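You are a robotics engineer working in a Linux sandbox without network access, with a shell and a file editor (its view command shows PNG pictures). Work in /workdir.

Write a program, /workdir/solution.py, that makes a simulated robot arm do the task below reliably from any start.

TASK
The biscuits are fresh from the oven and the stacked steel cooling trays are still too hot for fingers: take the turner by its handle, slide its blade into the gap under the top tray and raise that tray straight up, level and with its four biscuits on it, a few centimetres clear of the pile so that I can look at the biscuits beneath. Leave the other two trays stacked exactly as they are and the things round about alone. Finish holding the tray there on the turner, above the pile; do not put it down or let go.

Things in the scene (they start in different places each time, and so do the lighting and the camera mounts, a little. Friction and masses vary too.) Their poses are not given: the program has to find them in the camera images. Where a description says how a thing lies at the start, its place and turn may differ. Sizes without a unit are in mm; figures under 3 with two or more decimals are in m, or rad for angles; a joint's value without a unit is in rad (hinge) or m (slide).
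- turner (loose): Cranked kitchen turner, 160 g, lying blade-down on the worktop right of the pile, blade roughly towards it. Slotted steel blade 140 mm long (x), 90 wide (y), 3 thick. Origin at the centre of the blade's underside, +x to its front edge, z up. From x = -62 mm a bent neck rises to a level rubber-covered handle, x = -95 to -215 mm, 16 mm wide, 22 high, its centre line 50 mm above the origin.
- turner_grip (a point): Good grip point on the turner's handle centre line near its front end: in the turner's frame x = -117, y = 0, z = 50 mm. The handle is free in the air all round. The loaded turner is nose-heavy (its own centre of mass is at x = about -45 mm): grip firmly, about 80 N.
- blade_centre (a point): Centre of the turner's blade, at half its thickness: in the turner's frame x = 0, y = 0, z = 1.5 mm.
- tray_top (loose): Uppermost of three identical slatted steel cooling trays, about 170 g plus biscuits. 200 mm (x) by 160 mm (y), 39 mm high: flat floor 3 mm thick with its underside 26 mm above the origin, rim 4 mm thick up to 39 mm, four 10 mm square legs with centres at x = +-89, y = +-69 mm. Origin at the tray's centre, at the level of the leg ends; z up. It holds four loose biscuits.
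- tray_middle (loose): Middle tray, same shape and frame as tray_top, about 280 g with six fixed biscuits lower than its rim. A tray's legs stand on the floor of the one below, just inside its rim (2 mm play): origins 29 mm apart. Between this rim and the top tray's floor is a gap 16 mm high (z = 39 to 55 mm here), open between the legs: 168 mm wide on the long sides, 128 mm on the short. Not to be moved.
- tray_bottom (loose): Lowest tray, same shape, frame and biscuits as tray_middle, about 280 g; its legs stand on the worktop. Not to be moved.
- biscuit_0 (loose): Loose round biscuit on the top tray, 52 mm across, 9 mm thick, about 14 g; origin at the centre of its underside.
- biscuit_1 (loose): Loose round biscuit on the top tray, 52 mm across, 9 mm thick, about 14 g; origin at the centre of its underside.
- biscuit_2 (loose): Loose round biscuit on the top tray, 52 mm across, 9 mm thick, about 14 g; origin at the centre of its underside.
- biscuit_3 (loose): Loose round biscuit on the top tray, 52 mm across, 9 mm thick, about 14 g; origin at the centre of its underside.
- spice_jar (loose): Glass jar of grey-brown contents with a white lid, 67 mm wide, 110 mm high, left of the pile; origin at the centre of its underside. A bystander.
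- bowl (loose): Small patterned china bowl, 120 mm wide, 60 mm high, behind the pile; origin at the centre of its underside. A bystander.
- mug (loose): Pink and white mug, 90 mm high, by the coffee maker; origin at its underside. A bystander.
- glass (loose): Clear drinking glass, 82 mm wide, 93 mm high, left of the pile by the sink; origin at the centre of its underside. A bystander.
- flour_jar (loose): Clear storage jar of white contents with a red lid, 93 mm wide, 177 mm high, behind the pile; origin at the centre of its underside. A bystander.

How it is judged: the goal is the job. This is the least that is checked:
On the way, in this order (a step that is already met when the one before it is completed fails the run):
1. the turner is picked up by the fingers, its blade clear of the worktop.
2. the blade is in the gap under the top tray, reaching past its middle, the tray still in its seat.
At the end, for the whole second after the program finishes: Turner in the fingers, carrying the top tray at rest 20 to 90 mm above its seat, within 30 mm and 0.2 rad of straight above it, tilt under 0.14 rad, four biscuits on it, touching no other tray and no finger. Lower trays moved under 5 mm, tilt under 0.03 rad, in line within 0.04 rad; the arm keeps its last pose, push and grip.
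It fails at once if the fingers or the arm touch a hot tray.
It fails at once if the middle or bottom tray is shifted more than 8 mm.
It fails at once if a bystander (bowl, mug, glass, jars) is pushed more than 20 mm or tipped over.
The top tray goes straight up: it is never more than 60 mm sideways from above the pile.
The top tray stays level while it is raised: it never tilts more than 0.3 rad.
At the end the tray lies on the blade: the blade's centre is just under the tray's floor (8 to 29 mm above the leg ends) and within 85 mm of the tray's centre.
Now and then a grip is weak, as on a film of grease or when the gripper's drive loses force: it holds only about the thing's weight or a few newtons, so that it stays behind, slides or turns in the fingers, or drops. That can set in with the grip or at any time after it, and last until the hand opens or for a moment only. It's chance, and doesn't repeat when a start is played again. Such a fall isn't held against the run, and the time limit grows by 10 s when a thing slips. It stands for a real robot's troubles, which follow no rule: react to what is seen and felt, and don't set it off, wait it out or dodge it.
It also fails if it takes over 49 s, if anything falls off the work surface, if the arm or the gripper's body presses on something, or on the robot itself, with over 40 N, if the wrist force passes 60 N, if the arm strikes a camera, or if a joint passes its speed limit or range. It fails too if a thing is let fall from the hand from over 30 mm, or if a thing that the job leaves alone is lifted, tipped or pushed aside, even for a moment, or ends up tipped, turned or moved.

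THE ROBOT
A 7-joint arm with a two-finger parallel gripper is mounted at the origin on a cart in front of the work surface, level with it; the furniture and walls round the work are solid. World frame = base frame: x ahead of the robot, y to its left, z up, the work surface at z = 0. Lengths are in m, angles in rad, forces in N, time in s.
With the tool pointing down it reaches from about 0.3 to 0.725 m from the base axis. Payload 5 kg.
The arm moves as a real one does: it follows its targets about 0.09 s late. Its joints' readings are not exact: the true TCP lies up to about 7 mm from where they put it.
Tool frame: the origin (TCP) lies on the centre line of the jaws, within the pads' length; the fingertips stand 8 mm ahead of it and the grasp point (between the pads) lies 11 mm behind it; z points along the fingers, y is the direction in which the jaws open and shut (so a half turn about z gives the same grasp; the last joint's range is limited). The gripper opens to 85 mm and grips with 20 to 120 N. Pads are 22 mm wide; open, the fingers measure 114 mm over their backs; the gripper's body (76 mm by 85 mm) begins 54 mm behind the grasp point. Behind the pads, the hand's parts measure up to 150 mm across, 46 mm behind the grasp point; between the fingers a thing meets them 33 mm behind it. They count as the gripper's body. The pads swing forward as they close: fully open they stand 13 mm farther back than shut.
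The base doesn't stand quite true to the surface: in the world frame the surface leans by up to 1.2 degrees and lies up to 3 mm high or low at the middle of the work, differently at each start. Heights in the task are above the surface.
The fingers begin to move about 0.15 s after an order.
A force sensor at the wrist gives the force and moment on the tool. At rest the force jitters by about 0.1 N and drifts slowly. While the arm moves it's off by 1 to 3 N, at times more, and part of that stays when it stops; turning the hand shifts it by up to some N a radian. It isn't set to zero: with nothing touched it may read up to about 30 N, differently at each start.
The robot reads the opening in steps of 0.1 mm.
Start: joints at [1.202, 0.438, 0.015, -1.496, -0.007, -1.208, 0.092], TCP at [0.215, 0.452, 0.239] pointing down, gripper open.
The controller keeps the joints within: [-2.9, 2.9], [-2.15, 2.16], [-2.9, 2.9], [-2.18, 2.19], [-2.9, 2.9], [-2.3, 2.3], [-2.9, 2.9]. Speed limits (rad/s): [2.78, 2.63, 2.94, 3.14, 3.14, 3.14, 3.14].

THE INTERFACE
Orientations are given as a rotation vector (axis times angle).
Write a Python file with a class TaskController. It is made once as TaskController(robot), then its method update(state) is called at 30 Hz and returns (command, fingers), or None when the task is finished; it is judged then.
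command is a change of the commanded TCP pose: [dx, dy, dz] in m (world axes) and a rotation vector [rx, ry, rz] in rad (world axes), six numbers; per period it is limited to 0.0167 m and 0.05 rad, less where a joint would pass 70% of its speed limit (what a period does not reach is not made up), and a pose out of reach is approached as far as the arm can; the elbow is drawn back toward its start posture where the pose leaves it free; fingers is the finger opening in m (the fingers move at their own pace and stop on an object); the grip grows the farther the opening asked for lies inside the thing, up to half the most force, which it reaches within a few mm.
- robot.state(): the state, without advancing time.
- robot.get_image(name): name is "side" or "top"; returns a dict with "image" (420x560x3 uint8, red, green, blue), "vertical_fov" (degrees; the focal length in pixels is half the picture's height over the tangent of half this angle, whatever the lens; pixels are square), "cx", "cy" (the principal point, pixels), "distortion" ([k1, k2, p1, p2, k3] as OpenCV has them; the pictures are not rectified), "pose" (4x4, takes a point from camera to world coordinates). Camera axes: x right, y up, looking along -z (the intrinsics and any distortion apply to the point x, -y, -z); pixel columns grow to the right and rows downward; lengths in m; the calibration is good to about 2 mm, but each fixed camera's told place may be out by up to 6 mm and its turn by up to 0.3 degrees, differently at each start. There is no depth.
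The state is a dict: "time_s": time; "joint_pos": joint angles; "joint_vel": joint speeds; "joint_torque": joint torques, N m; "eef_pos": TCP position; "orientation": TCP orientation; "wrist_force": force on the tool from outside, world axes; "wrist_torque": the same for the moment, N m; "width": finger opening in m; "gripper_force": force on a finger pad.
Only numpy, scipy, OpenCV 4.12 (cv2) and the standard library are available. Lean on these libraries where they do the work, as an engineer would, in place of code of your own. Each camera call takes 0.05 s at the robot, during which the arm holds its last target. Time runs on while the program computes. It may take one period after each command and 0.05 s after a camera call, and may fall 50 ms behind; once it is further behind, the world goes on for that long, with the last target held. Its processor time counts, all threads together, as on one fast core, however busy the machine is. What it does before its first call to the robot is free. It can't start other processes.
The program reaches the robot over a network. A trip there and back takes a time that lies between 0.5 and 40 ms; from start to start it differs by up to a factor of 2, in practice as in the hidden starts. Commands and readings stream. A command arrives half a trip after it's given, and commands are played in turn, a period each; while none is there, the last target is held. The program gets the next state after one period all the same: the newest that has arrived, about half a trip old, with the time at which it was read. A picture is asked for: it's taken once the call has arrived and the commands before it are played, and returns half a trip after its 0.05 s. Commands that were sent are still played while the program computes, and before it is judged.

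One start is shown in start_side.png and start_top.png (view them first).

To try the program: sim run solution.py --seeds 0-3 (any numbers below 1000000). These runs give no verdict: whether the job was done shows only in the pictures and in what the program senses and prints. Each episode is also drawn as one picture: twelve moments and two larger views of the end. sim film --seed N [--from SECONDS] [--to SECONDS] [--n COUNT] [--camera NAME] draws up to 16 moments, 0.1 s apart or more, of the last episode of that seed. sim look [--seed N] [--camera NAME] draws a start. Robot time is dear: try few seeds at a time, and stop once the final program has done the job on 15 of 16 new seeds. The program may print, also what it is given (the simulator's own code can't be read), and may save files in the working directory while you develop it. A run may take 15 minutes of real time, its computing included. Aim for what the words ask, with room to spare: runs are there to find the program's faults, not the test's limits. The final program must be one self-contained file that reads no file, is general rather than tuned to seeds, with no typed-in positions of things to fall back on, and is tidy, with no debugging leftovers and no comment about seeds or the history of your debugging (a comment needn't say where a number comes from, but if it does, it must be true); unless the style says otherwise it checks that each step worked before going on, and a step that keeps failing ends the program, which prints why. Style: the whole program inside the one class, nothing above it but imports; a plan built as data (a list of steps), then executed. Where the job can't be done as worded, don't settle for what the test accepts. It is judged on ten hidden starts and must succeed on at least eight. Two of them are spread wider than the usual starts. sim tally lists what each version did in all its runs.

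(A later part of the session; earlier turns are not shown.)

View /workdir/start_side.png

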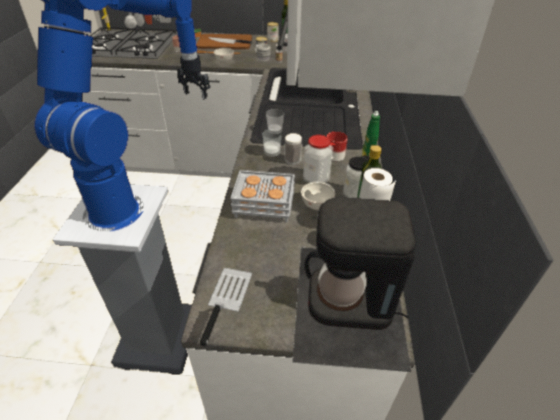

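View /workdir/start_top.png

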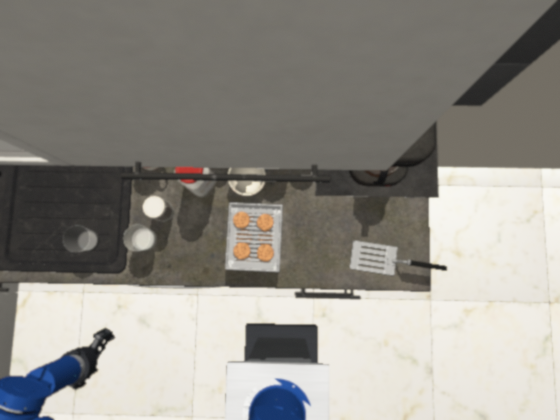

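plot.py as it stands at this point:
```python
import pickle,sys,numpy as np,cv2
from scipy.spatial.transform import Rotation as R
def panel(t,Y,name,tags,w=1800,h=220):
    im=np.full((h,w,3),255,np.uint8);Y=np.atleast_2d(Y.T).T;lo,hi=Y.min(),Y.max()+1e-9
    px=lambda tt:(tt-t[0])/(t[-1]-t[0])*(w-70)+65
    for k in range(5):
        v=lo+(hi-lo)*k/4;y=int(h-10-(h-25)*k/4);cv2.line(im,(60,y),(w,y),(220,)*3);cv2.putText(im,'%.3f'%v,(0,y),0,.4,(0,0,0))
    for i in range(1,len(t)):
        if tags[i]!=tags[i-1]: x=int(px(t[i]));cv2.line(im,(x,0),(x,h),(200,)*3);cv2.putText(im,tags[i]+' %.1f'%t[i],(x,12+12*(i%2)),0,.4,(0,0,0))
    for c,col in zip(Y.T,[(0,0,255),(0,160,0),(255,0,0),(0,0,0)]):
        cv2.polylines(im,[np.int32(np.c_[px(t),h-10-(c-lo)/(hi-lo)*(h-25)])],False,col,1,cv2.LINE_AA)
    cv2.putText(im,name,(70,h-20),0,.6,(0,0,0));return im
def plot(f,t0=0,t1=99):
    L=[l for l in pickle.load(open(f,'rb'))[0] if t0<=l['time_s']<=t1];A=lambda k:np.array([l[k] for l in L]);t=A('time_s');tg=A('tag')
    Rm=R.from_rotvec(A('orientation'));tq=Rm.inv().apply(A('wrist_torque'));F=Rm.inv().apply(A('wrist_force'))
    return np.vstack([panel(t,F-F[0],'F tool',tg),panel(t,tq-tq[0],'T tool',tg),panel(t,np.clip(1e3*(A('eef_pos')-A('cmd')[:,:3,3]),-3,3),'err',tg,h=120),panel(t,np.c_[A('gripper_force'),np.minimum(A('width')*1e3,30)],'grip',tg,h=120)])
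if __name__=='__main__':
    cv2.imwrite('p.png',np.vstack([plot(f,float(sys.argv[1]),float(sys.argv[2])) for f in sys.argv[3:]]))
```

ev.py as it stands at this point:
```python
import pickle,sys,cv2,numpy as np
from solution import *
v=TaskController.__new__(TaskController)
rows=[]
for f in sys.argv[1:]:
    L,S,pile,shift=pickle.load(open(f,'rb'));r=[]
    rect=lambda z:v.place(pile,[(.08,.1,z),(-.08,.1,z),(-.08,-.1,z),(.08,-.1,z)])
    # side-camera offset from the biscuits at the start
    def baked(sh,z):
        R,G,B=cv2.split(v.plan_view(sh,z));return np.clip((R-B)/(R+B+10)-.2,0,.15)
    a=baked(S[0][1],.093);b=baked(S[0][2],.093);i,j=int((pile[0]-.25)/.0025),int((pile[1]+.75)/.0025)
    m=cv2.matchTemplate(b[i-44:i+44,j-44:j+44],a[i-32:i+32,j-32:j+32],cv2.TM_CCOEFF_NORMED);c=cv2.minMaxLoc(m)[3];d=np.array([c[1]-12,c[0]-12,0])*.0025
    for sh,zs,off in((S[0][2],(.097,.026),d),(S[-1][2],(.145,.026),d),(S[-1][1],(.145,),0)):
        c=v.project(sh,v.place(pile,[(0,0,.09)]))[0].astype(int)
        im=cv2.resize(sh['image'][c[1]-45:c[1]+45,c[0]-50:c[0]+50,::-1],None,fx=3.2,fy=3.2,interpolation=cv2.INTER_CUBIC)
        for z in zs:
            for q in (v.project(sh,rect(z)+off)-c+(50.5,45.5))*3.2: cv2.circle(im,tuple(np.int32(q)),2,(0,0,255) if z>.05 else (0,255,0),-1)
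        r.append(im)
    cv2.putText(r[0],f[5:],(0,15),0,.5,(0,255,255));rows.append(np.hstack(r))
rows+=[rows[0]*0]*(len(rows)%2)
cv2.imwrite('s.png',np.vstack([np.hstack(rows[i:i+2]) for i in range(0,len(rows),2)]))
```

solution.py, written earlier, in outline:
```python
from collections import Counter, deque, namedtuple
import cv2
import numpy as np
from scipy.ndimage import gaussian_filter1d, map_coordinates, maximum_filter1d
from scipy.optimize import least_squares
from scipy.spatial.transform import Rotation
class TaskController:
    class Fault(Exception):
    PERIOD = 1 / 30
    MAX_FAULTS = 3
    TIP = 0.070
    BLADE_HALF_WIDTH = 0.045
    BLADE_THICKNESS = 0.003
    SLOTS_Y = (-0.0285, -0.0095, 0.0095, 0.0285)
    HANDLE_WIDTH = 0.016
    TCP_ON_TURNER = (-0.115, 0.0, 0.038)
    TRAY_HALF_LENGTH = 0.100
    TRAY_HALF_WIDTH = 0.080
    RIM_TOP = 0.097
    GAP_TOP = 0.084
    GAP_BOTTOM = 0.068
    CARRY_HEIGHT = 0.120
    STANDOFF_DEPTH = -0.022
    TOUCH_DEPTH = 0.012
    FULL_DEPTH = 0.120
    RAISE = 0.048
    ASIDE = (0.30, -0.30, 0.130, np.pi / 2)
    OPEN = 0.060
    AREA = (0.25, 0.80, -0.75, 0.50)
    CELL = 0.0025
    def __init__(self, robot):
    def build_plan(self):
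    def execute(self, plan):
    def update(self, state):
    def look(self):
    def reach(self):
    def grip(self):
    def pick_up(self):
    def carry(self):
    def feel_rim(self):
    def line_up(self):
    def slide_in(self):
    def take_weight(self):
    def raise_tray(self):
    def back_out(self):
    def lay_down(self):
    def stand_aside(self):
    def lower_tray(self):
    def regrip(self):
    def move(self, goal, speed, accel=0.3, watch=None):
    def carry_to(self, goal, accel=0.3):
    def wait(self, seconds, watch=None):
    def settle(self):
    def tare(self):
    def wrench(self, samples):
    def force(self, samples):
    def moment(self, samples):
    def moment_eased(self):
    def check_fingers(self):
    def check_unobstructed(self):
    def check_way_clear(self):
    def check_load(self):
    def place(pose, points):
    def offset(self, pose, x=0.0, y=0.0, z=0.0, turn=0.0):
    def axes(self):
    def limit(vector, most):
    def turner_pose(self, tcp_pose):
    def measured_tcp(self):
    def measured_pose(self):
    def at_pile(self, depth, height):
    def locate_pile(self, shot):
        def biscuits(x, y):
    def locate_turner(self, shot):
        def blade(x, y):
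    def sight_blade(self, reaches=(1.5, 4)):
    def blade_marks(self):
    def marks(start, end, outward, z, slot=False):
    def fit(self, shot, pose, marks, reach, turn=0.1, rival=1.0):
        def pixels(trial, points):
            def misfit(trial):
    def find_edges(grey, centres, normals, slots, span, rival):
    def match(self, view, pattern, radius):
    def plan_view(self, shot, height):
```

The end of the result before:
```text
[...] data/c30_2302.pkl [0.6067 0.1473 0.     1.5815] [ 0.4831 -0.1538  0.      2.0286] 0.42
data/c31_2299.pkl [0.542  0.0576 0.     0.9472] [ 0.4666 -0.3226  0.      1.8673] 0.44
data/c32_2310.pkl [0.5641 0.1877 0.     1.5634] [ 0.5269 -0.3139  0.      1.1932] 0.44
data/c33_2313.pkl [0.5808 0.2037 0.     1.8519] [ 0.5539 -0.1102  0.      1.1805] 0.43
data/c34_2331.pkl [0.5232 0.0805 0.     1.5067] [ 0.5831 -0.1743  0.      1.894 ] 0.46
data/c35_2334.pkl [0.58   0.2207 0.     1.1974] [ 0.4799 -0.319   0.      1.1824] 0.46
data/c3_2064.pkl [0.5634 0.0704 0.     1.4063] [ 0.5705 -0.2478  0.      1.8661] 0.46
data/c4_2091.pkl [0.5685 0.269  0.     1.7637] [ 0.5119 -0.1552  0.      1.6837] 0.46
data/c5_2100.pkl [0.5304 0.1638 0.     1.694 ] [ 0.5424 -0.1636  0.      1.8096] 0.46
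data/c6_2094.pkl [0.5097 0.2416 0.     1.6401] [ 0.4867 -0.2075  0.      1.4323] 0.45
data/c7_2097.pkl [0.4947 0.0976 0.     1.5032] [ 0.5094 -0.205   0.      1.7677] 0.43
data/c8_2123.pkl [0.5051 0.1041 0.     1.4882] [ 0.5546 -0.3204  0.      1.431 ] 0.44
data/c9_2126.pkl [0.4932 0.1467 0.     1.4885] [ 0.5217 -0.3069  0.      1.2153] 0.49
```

```bash
cd /workdir; python3 plot.py 4 27 logs/r14783_1964.pkl logs/r14811_1979.pkl logs/r14778_1975.pkl; sim film --seed 14 --from 17.5 --to 25 --n 16
```

View /workdir/p.png

View /workdir/pics/film_46_14.png

View /workdir/t2.png

View /workdir/t.png

```text
picture: /workdir/pics/part_2_14.png
```

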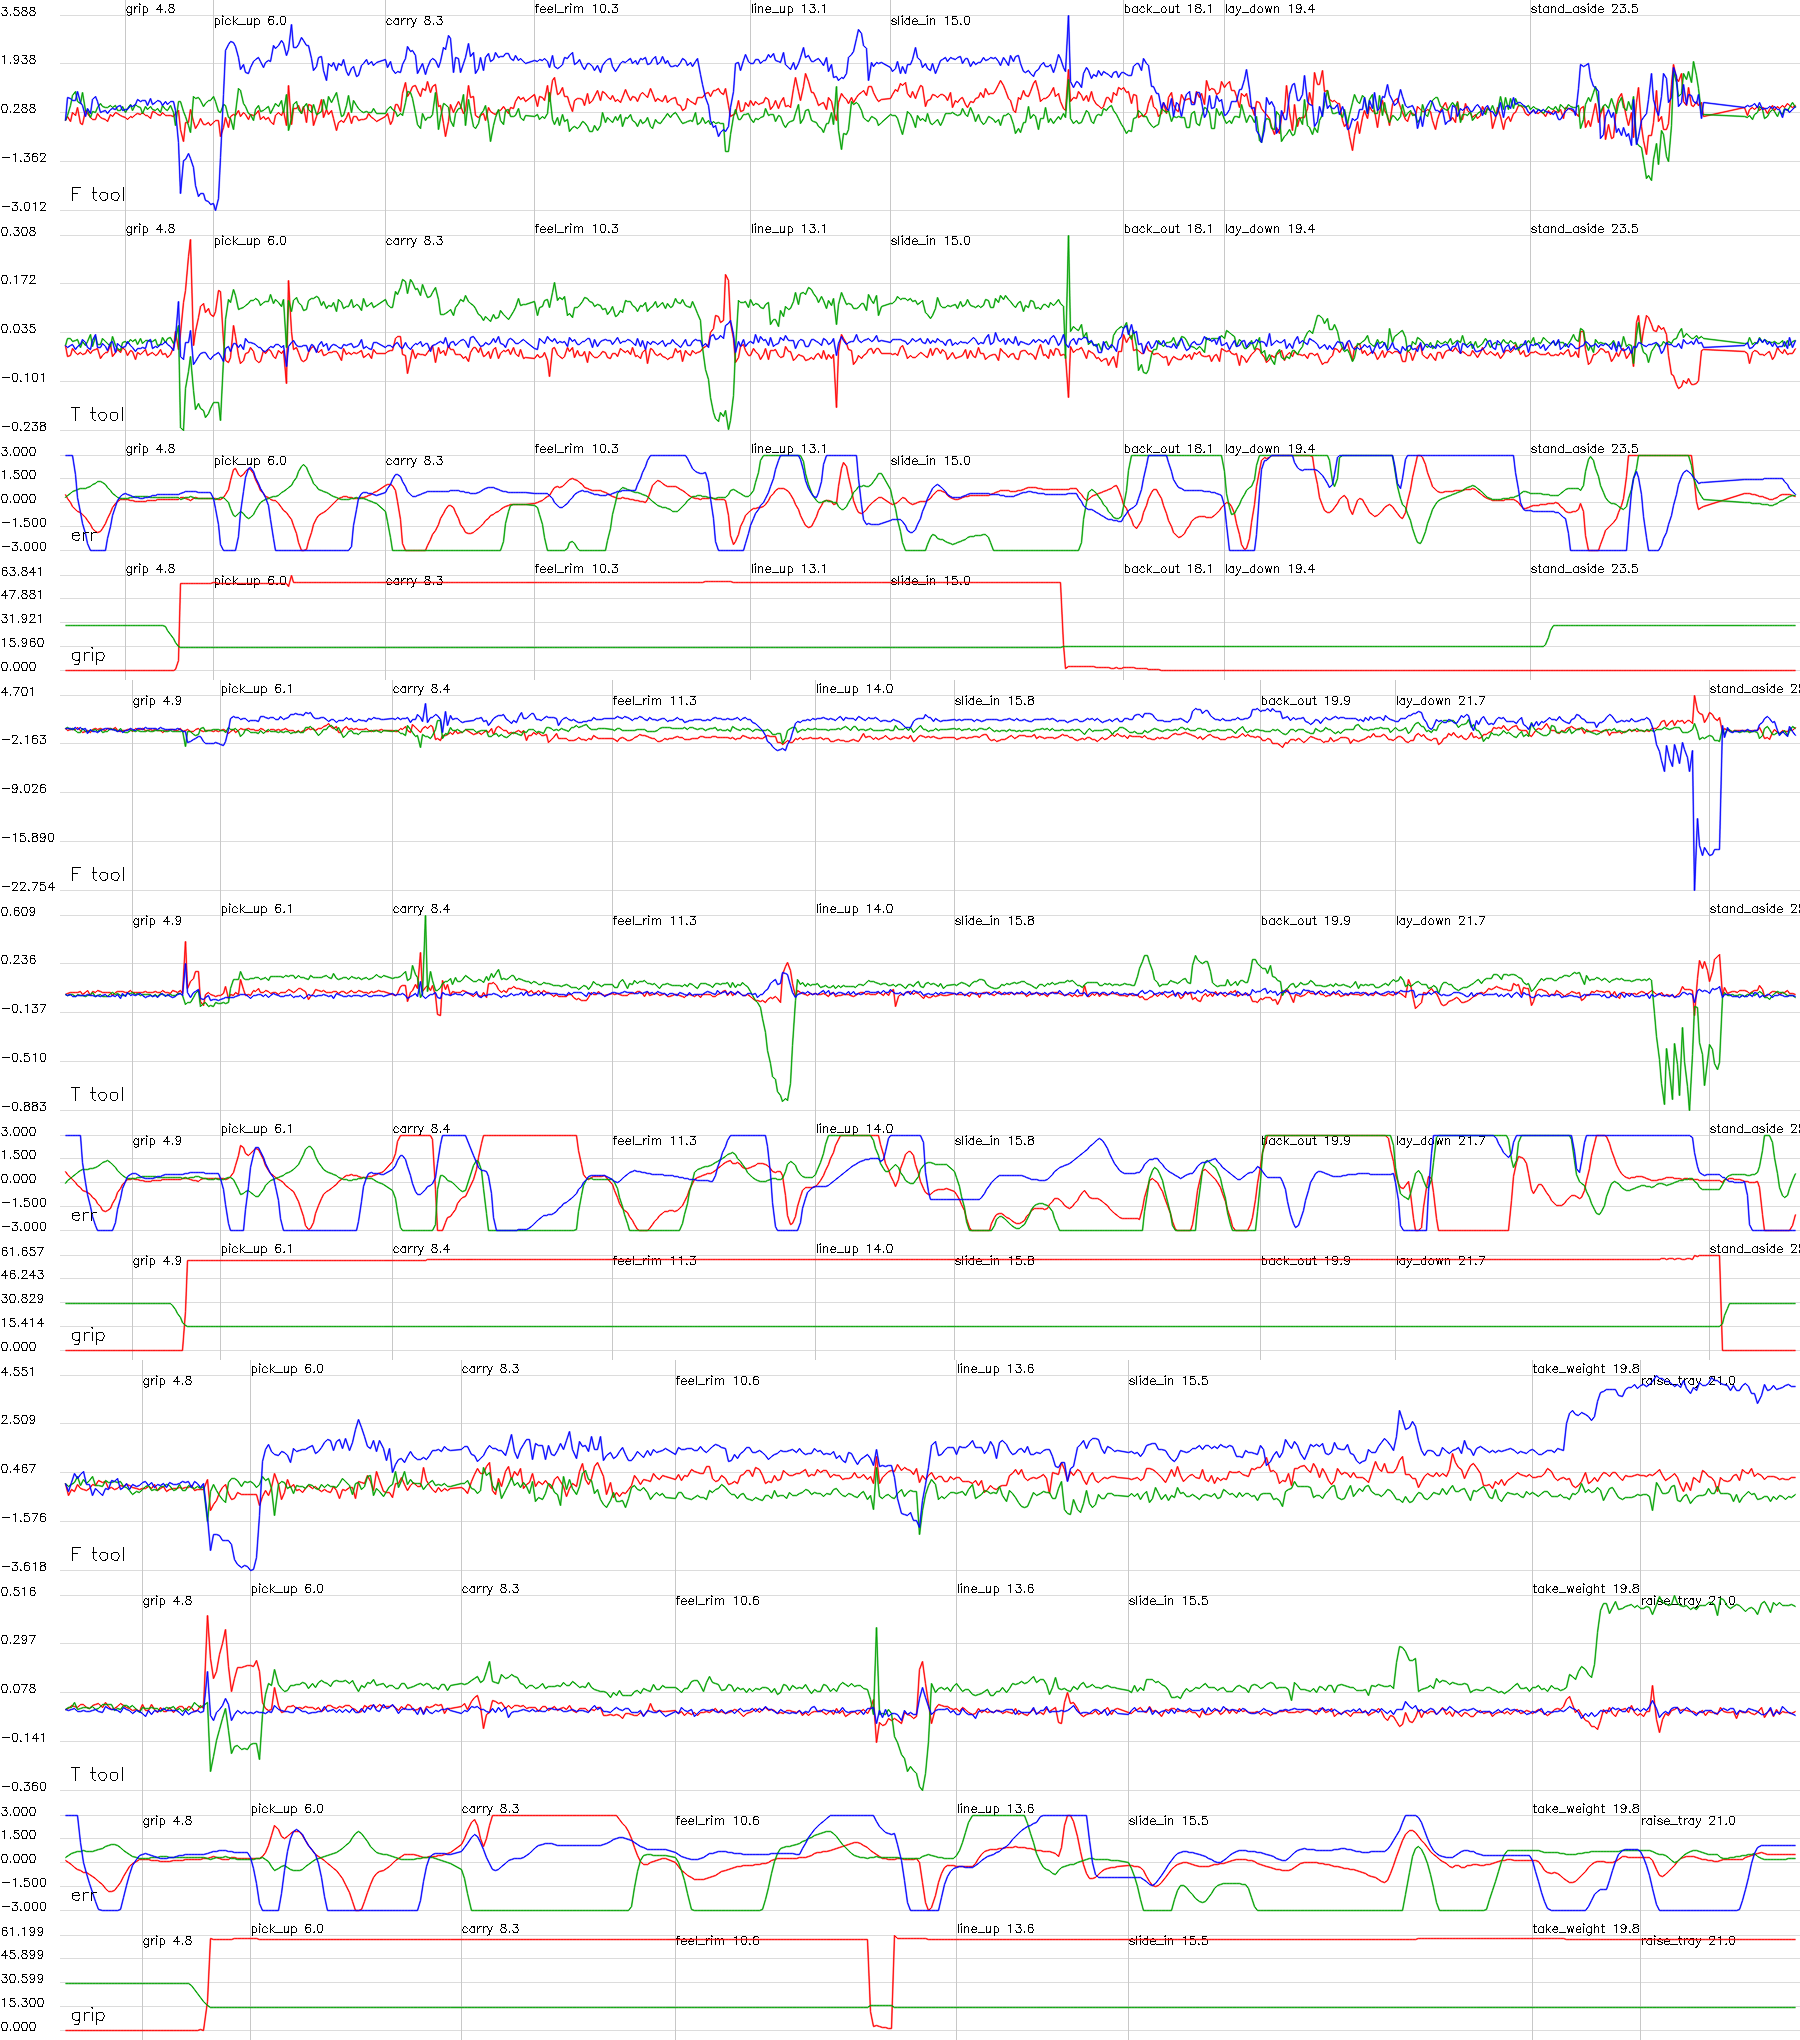

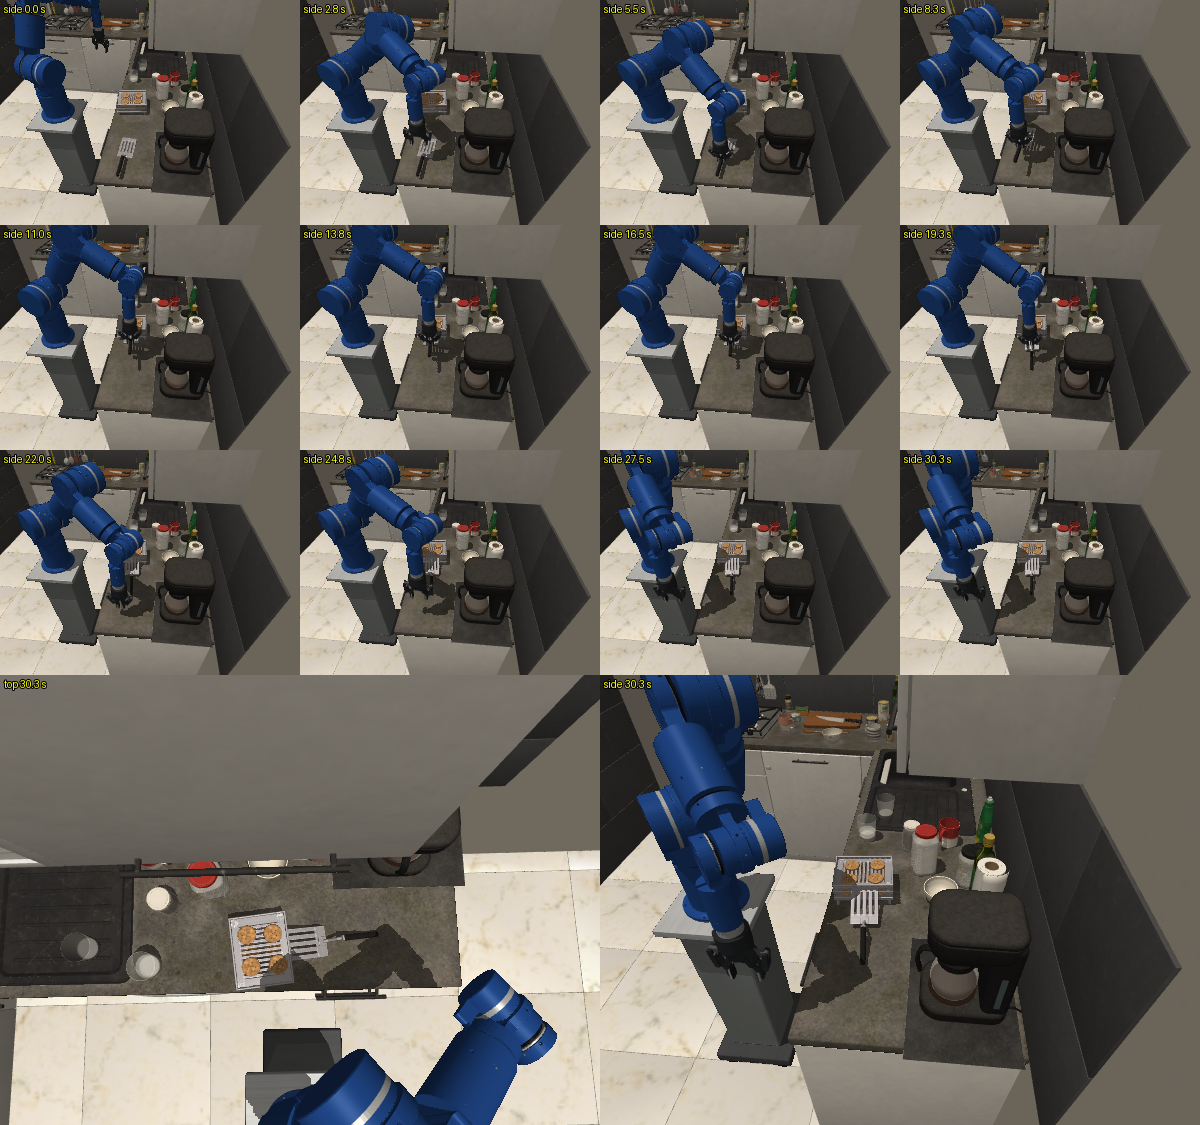

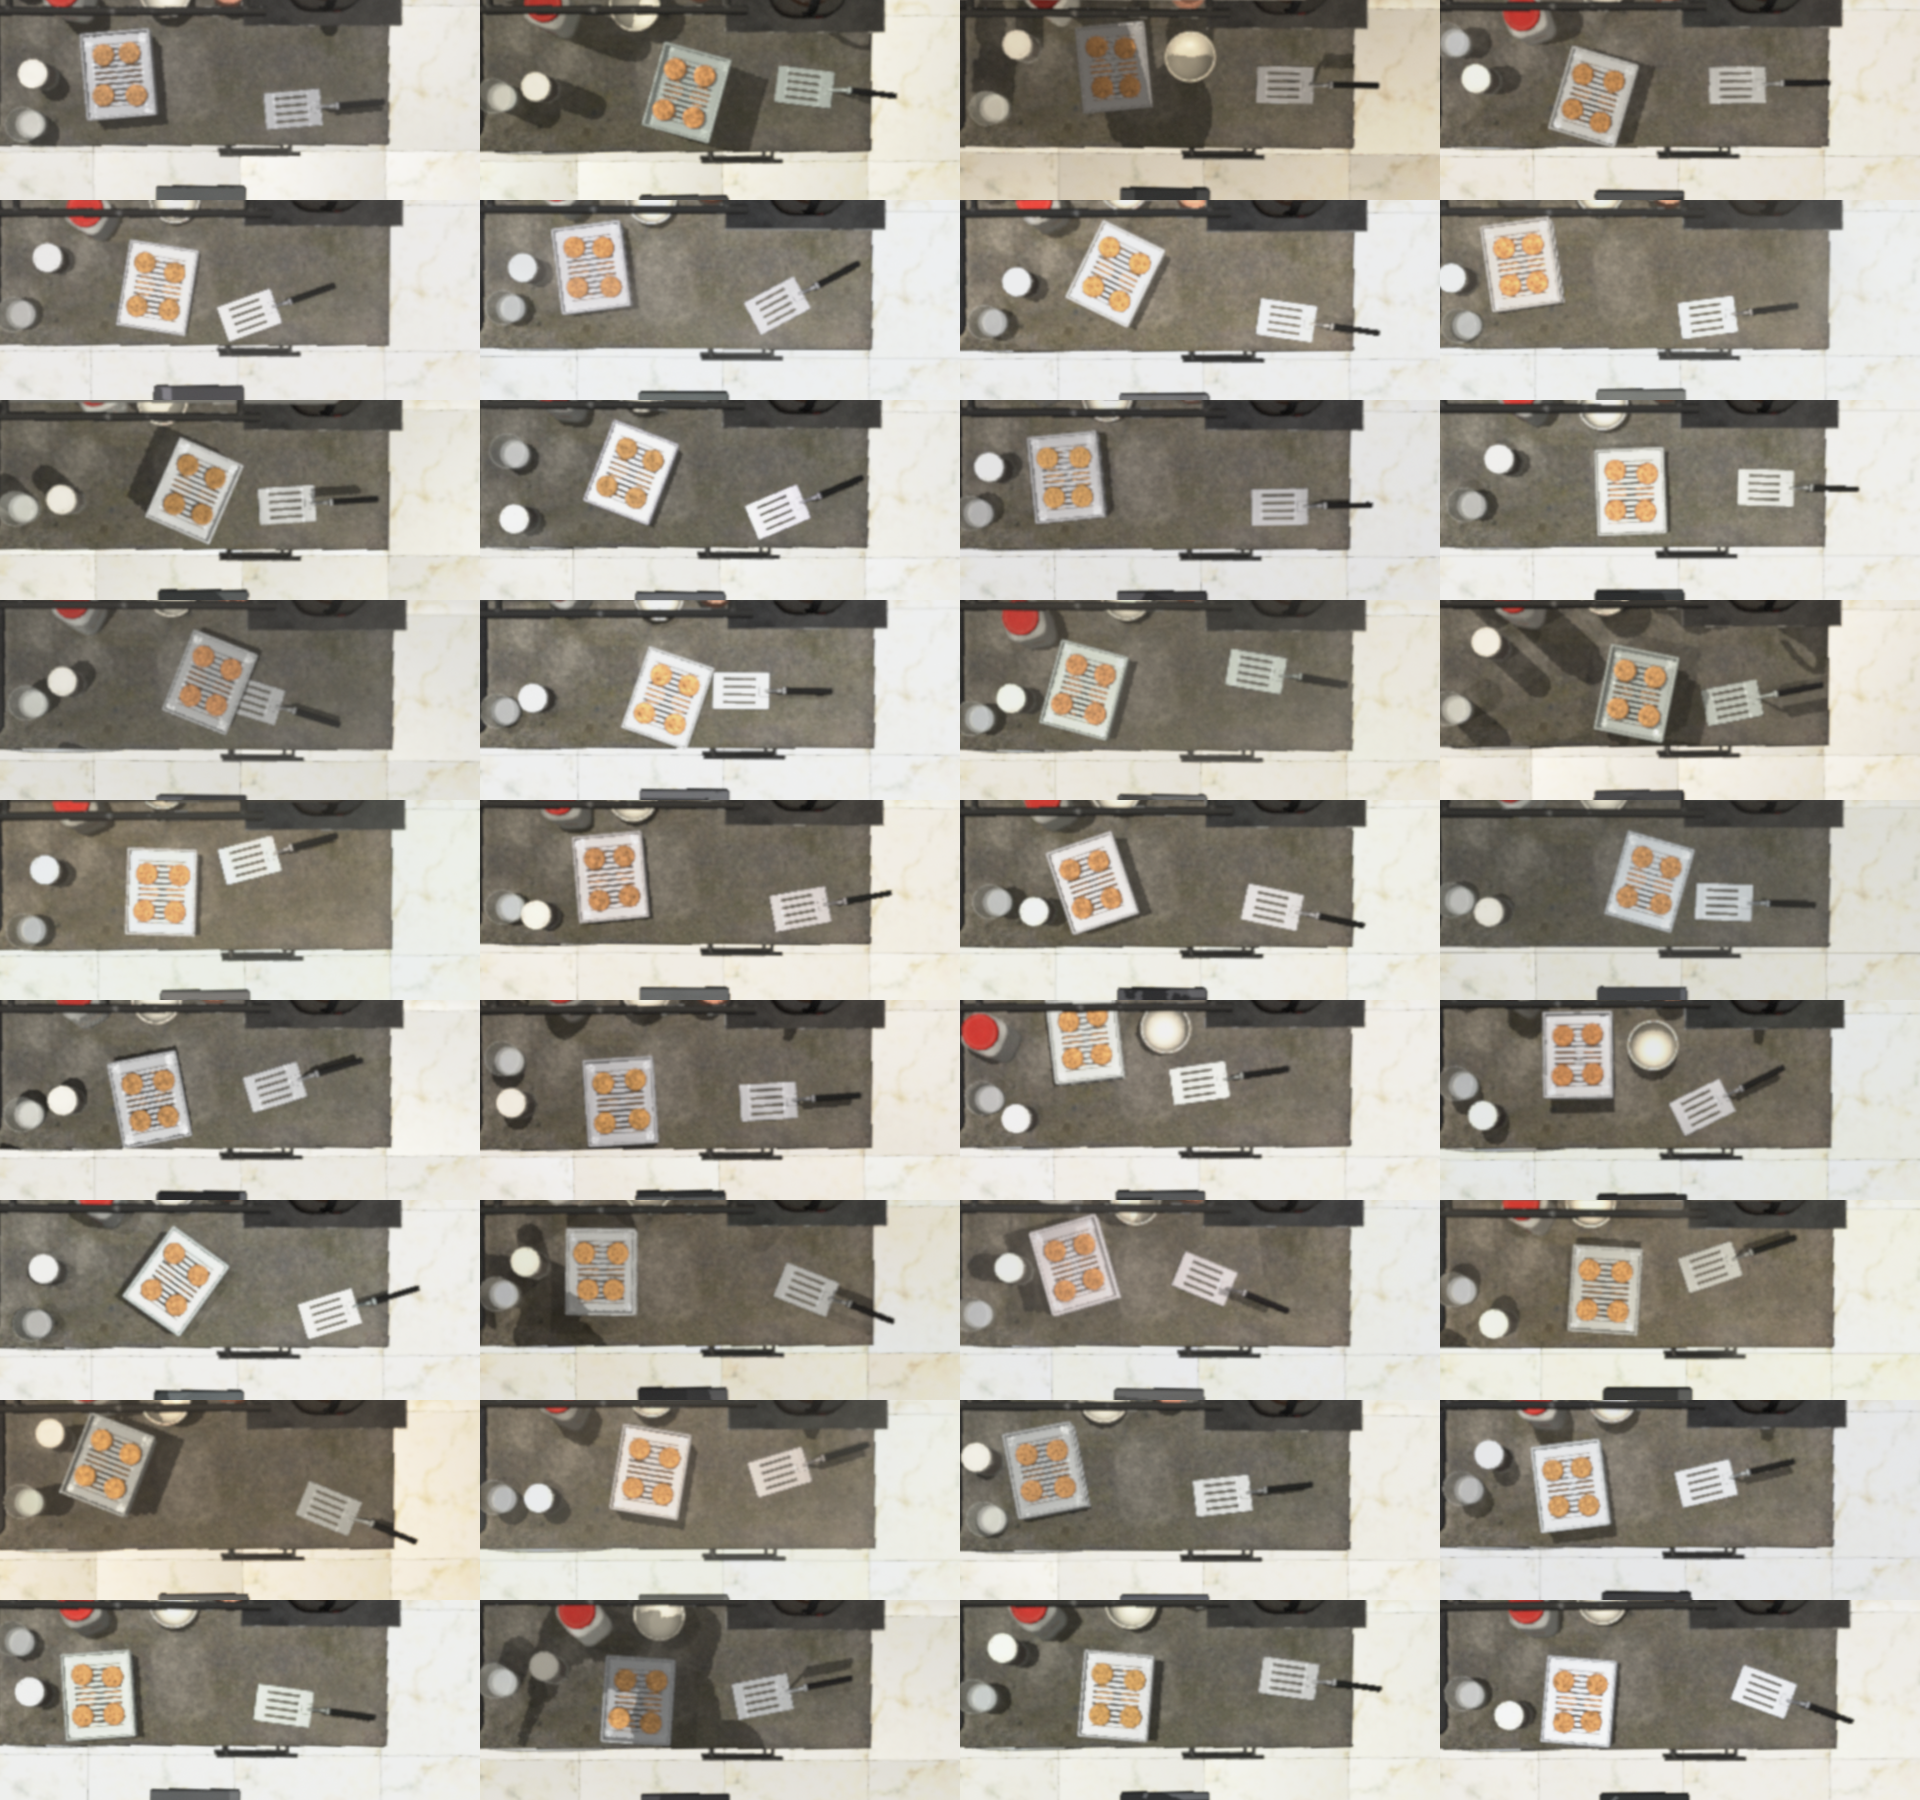

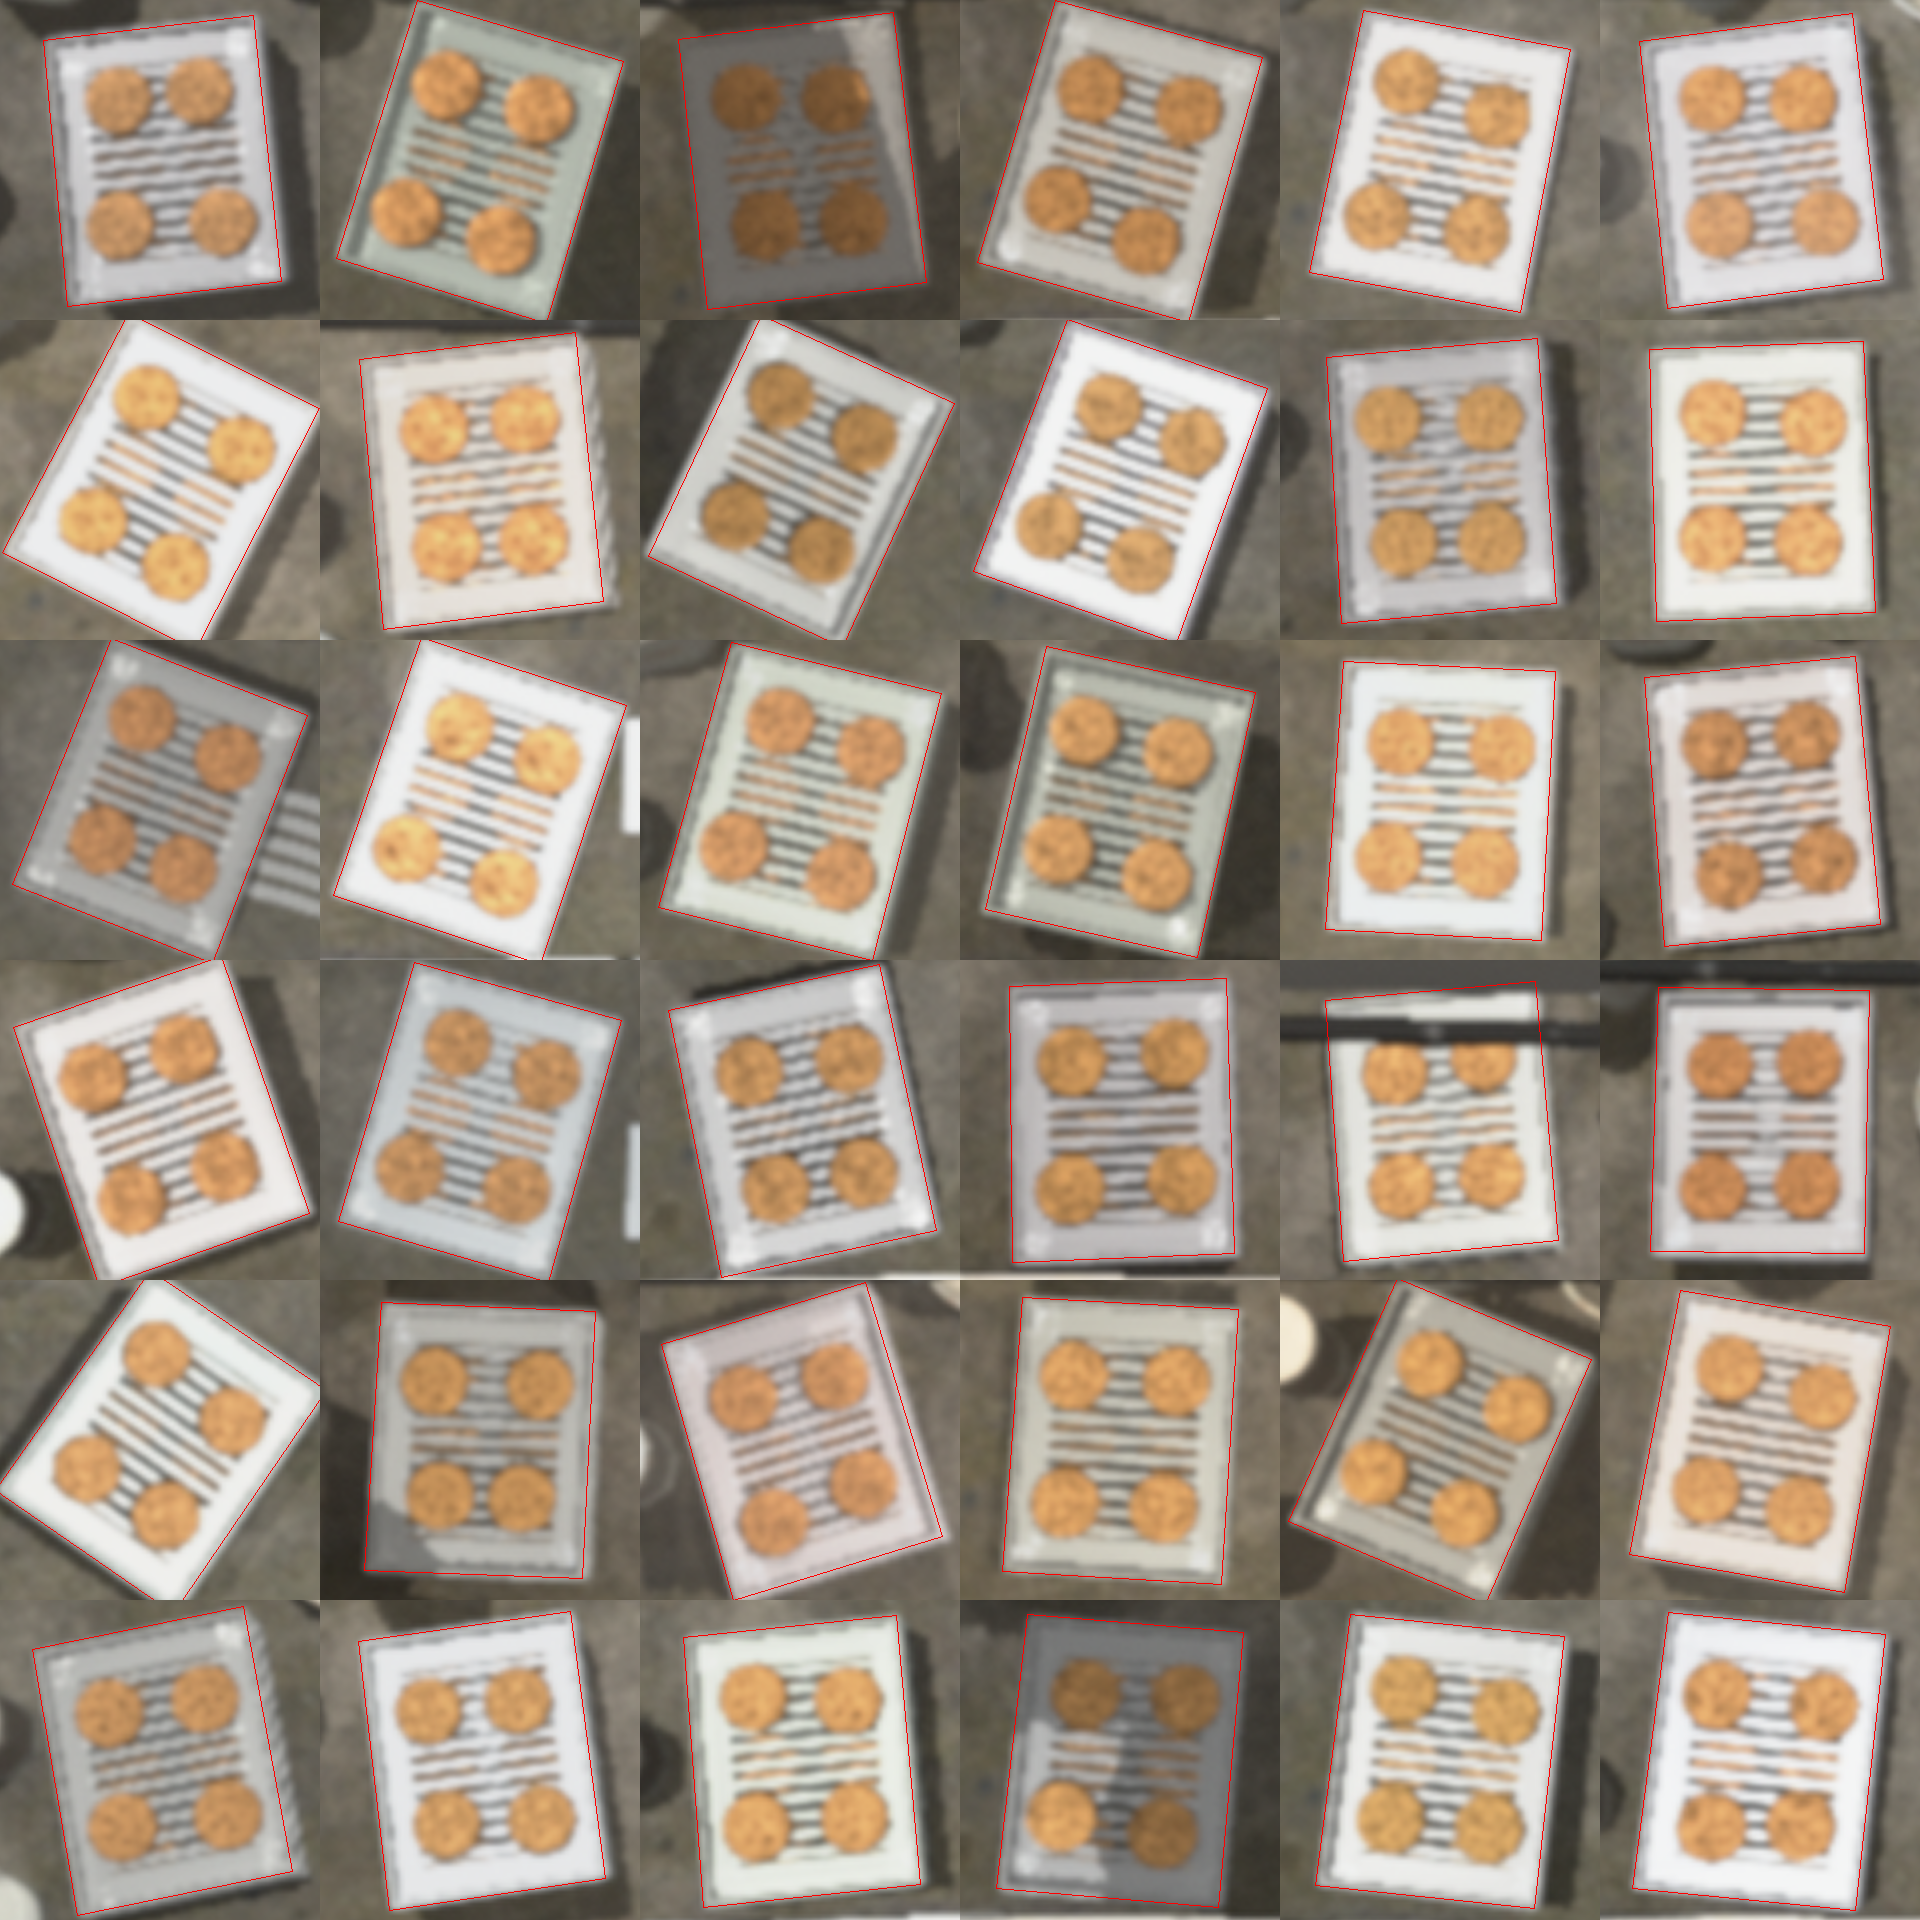

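```bash
cd /workdir; cat > spread.py <<'E'
import pickle,glob,sys,numpy as np
from scipy.spatial.transform import Rotation as R
for f in sorted(glob.glob('logs/r*.pkl')):
    L=pickle.load(open(f,'rb'))[0];A=lambda k:np.array([l[k] for l in L]);tg=A('tag');W=A('wrist_torque');F=A('wrist_force');M=R.from_rotvec(A('orientation')).as_matrix();z=A('eef_pos')[:,2]
    k=np.where(tg=='take_weight')[0]
    if not len(k):continue
    k=k[:np.argmax(np.r_[np.diff(k)>1,True])+1];i=k[0]
    my=(W-W[i-5:i].mean(0))@M[i,:,1];fz=-(F-F[i-5:i].mean(0))[:,2]
    print(f[5:],' '.join('%.0f:%.1f/%.0f'%((z[j]-z[i])*1e3,fz[j-1:j+1].mean(),100*my[j-1:j+1].mean()) for j in k[4:30:2]))
E
python3 spread.py
cat > occ.py <<'E'
from solution import *
import pickle,glob
v=TaskController.__new__(TaskController);np.set_printoptions(precision=3,suppress=True,linewidth=200)
for f in sorted(glob.glob('data/c*.pkl'))[::3]:
    top=pickle.load(open(f,'rb'))['top'][0];P=v.locate_pile(top);T=v.locate_turner(top);o=[]
    c=v.project(top,v.place(P,[(.08,.1,.097),(-.08,.1,.097),(-.08,-.1,.097),(.08,-.1,.097)]))
    for hid in(.02,.045,.07):
        d=v.project(top,v.place(T,[(.07-hid,0,0)]))[0]-c[1:3].mean(0);d=d.round().astype(int)
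        m=np.zeros((420,560),np.uint8);cv2.fillConvexPoly(m,np.int32(c.round()),1);im=top['image'].copy();im[m>0]=np.median(im[230:270,290:420],axis=(0,1))
        m=np.roll(m,d[::-1],(0,1));im[m>0]=np.roll(top['image'],d[::-1],(0,1))[m>0];s=dict(top,image=im)
        try:
            e=v.locate_turner(s)-T;o.append(str(e[[0,1,3]]))
        except Exception as e:o.append('FAIL')
    print(f,*o)
E
python3 occ.py; python3 ev.py logs/r14811* logs/r14778* logs/r14783_1969*
```

View /workdir/s.png

```text
r14202_1449.pkl 0:0.0/0 0:0.5/-0 1:0.2/-0 3:0.2/1 5:1.4/6 7:1.5/14 9:2.2/31 10:2.6/34 11:2.5/35 13:2.8/34 14:2.4/34 15:2.2/33 15:2.4/34
r14203_1447.pkl -0:0.1/0 0:-0.1/1 1:0.1/-0 1:0.1/0 2:0.2/-0 4:0.4/-1 6:-0.0/-1 8:1.3/10 10:1.8/30 12:1.8/26 13:1.7/26 14:1.7/26 14:2.0/26
r14204_1450.pkl 0:0.2/2 1:0.2/0 2:0.2/-0 3:-0.1/1 5:-0.1/1 7:0.7/5 8:1.8/19 10:2.3/36 11:2.2/34 12:2.3/35 14:2.2/33 15:1.9/35 15:2.1/33
r14211_1444.pkl 0:-0.1/-2 0:-0.2/1 1:0.0/2 1:0.2/-1 3:0.3/-2 5:0.4/-1 8:2.0/14 10:1.8/23 11:2.2/36 13:2.3/33 14:2.3/34 16:2.7/35 17:2.6/38
r14308_1559.pkl 0:-0.0/0 1:0.1/-2 2:0.0/-0 3:-0.1/-1 5:0.3/-1 6:1.8/11 8:1.9/20 10:2.6/35 11:2.5/36 13:2.8/36 14:2.4/37 15:2.3/36 15:2.6/34
r14310_1563.pkl -0:-0.0/-1 0:0.2/1 1:0.2/0 3:0.1/-0 5:0.5/-1 7:1.3/11 9:1.7/19 10:2.1/33 11:2.0/32 13:2.1/31 14:2.0/32 15:2.2/31 15:2.3/30
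r14310_1567.pkl 0:0.1/0 0:0.1/0 1:0.5/-0 3:0.2/1 5:-0.2/-0 7:0.2/-0 9:1.7/11 10:2.2/24 11:3.0/36 12:2.7/33 14:2.6/35 15:2.5/35 15:2.5/35
r14311_1562.pkl 0:-0.0/-0 1:-0.0/2 1:-0.1/-0 1:0.1/-0 2:0.3/2 4:0.6/1 7:0.1/2 9:1.5/13 11:2.6/38 13:2.4/36 14:2.4/38 15:2.4/37 15:2.7/37
r14345_1602.pkl 0:0.1/-0 1:0.1/-3 2:0.2/-1 3:0.1/-2 5:0.9/5 6:1.6/9 8:1.7/22 10:2.3/38 11:2.3/34 12:2.3/36 14:2.2/35 15:2.2/34 15:2.3/35
r14345_1605.pkl 0:0.2/1 1:0.2/1 2:0.1/-1 3:0.5/1 5:0.5/0 7:1.2/13 8:1.4/13 10:2.1/31 11:2.1/29 12:2.0/29 14:2.1/29 15:1.8/28 15:2.0/30
r14351_1618.pkl 0:0.0/-1 0:0.1/4 0:0.1/2 1:0.4/0 3:0.3/1 5:0.2/0 8:1.9/15 10:2.8/43 11:2.6/36 13:3.0/39 14:3.0/39 15:2.7/41 15:2.8/38
r14358_1594.pkl 0:0.1/0 1:0.2/-0 2:0.1/1 3:0.1/0 5:0.3/-1 7:1.5/14 8:1.8/24 10:2.4/39 11:2.3/38 12:2.5/37 14:2.4/38 15:2.2/36 15:2.4/37
r14567_1798.pkl 0:0.0/-3 0:0.4/-0 1:0.4/1 1:0.4/1 3:0.5/0 6:0.3/-2 8:2.2/29 10:2.1/31 11:2.3/34 13:2.3/33 14:2.2/34 15:2.2/31 15:2.5/32
r14615_1821.pkl 0:-0.1/-2 0:0.2/1 0:0.0/-1 1:0.2/-1 3:0.2/0 6:0.9/3 8:1.8/18 10:2.5/39 12:2.6/33 13:2.6/36 14:2.7/37 15:2.5/37 15:2.5/39
r14778_1975.pkl 0:-0.1/-1 1:0.0/-0 1:0.1/-0 2:0.1/-1 2:1.4/3 4:1.6/4 7:1.6/9 9:1.5/7 11:1.4/8 13:2.3/30 14:2.6/38 15:2.6/35 16:2.5/37
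r14783_1969.pkl 0:0.2/-1 1:0.2/-1 1:0.1/-0 1:0.1/0 2:0.4/1 4:0.2/1 7:0.4/1 9:1.6/10 11:2.2/34 13:2.4/33 14:2.2/33 15:2.3/30 15:2.5/31
r14811_1979.pkl 0:0.2/-1 0:0.2/-0 1:0.0/-1 1:0.5/-1 3:0.6/-0 5:0.5/2 7:1.9/16 10:2.6/44 11:2.5/40 13:2.7/40 14:3.0/48 15:2.7/55 15:3.0/57
data/c0_2063.pkl [-0.     0.001 -0.   ] FAIL FAIL
data/c12_2155.pkl [0.    0.    0.002] [-0.    -0.     0.002] FAIL
data/c15_2166.pkl [-0.    -0.001  0.003] FAIL FAIL
data/c18_2206.pkl [ 0.    -0.001  0.006] [-0.    -0.001  0.007] FAIL
data/c20_2222.pkl [0.003 0.009 0.001] FAIL FAIL
data/c23_2238.pkl [ 0.    -0.     0.002] FAIL FAIL
data/c26_2267.pkl [-0.    -0.001 -0.005] FAIL FAIL
data/c29_2281.pkl [-0.    -0.     0.003] [-0.    -0.     0.003] FAIL
data/c31_2299.pkl [-0.    -0.     0.005] FAIL FAIL
data/c34_2331.pkl FAIL FAIL FAIL
data/c4_2091.pkl [-0.     0.    -0.002] [ 0.    -0.    -0.001] FAIL
data/c7_2097.pkl [-0.  0. -0.] [-0.     0.     0.003] FAIL
```

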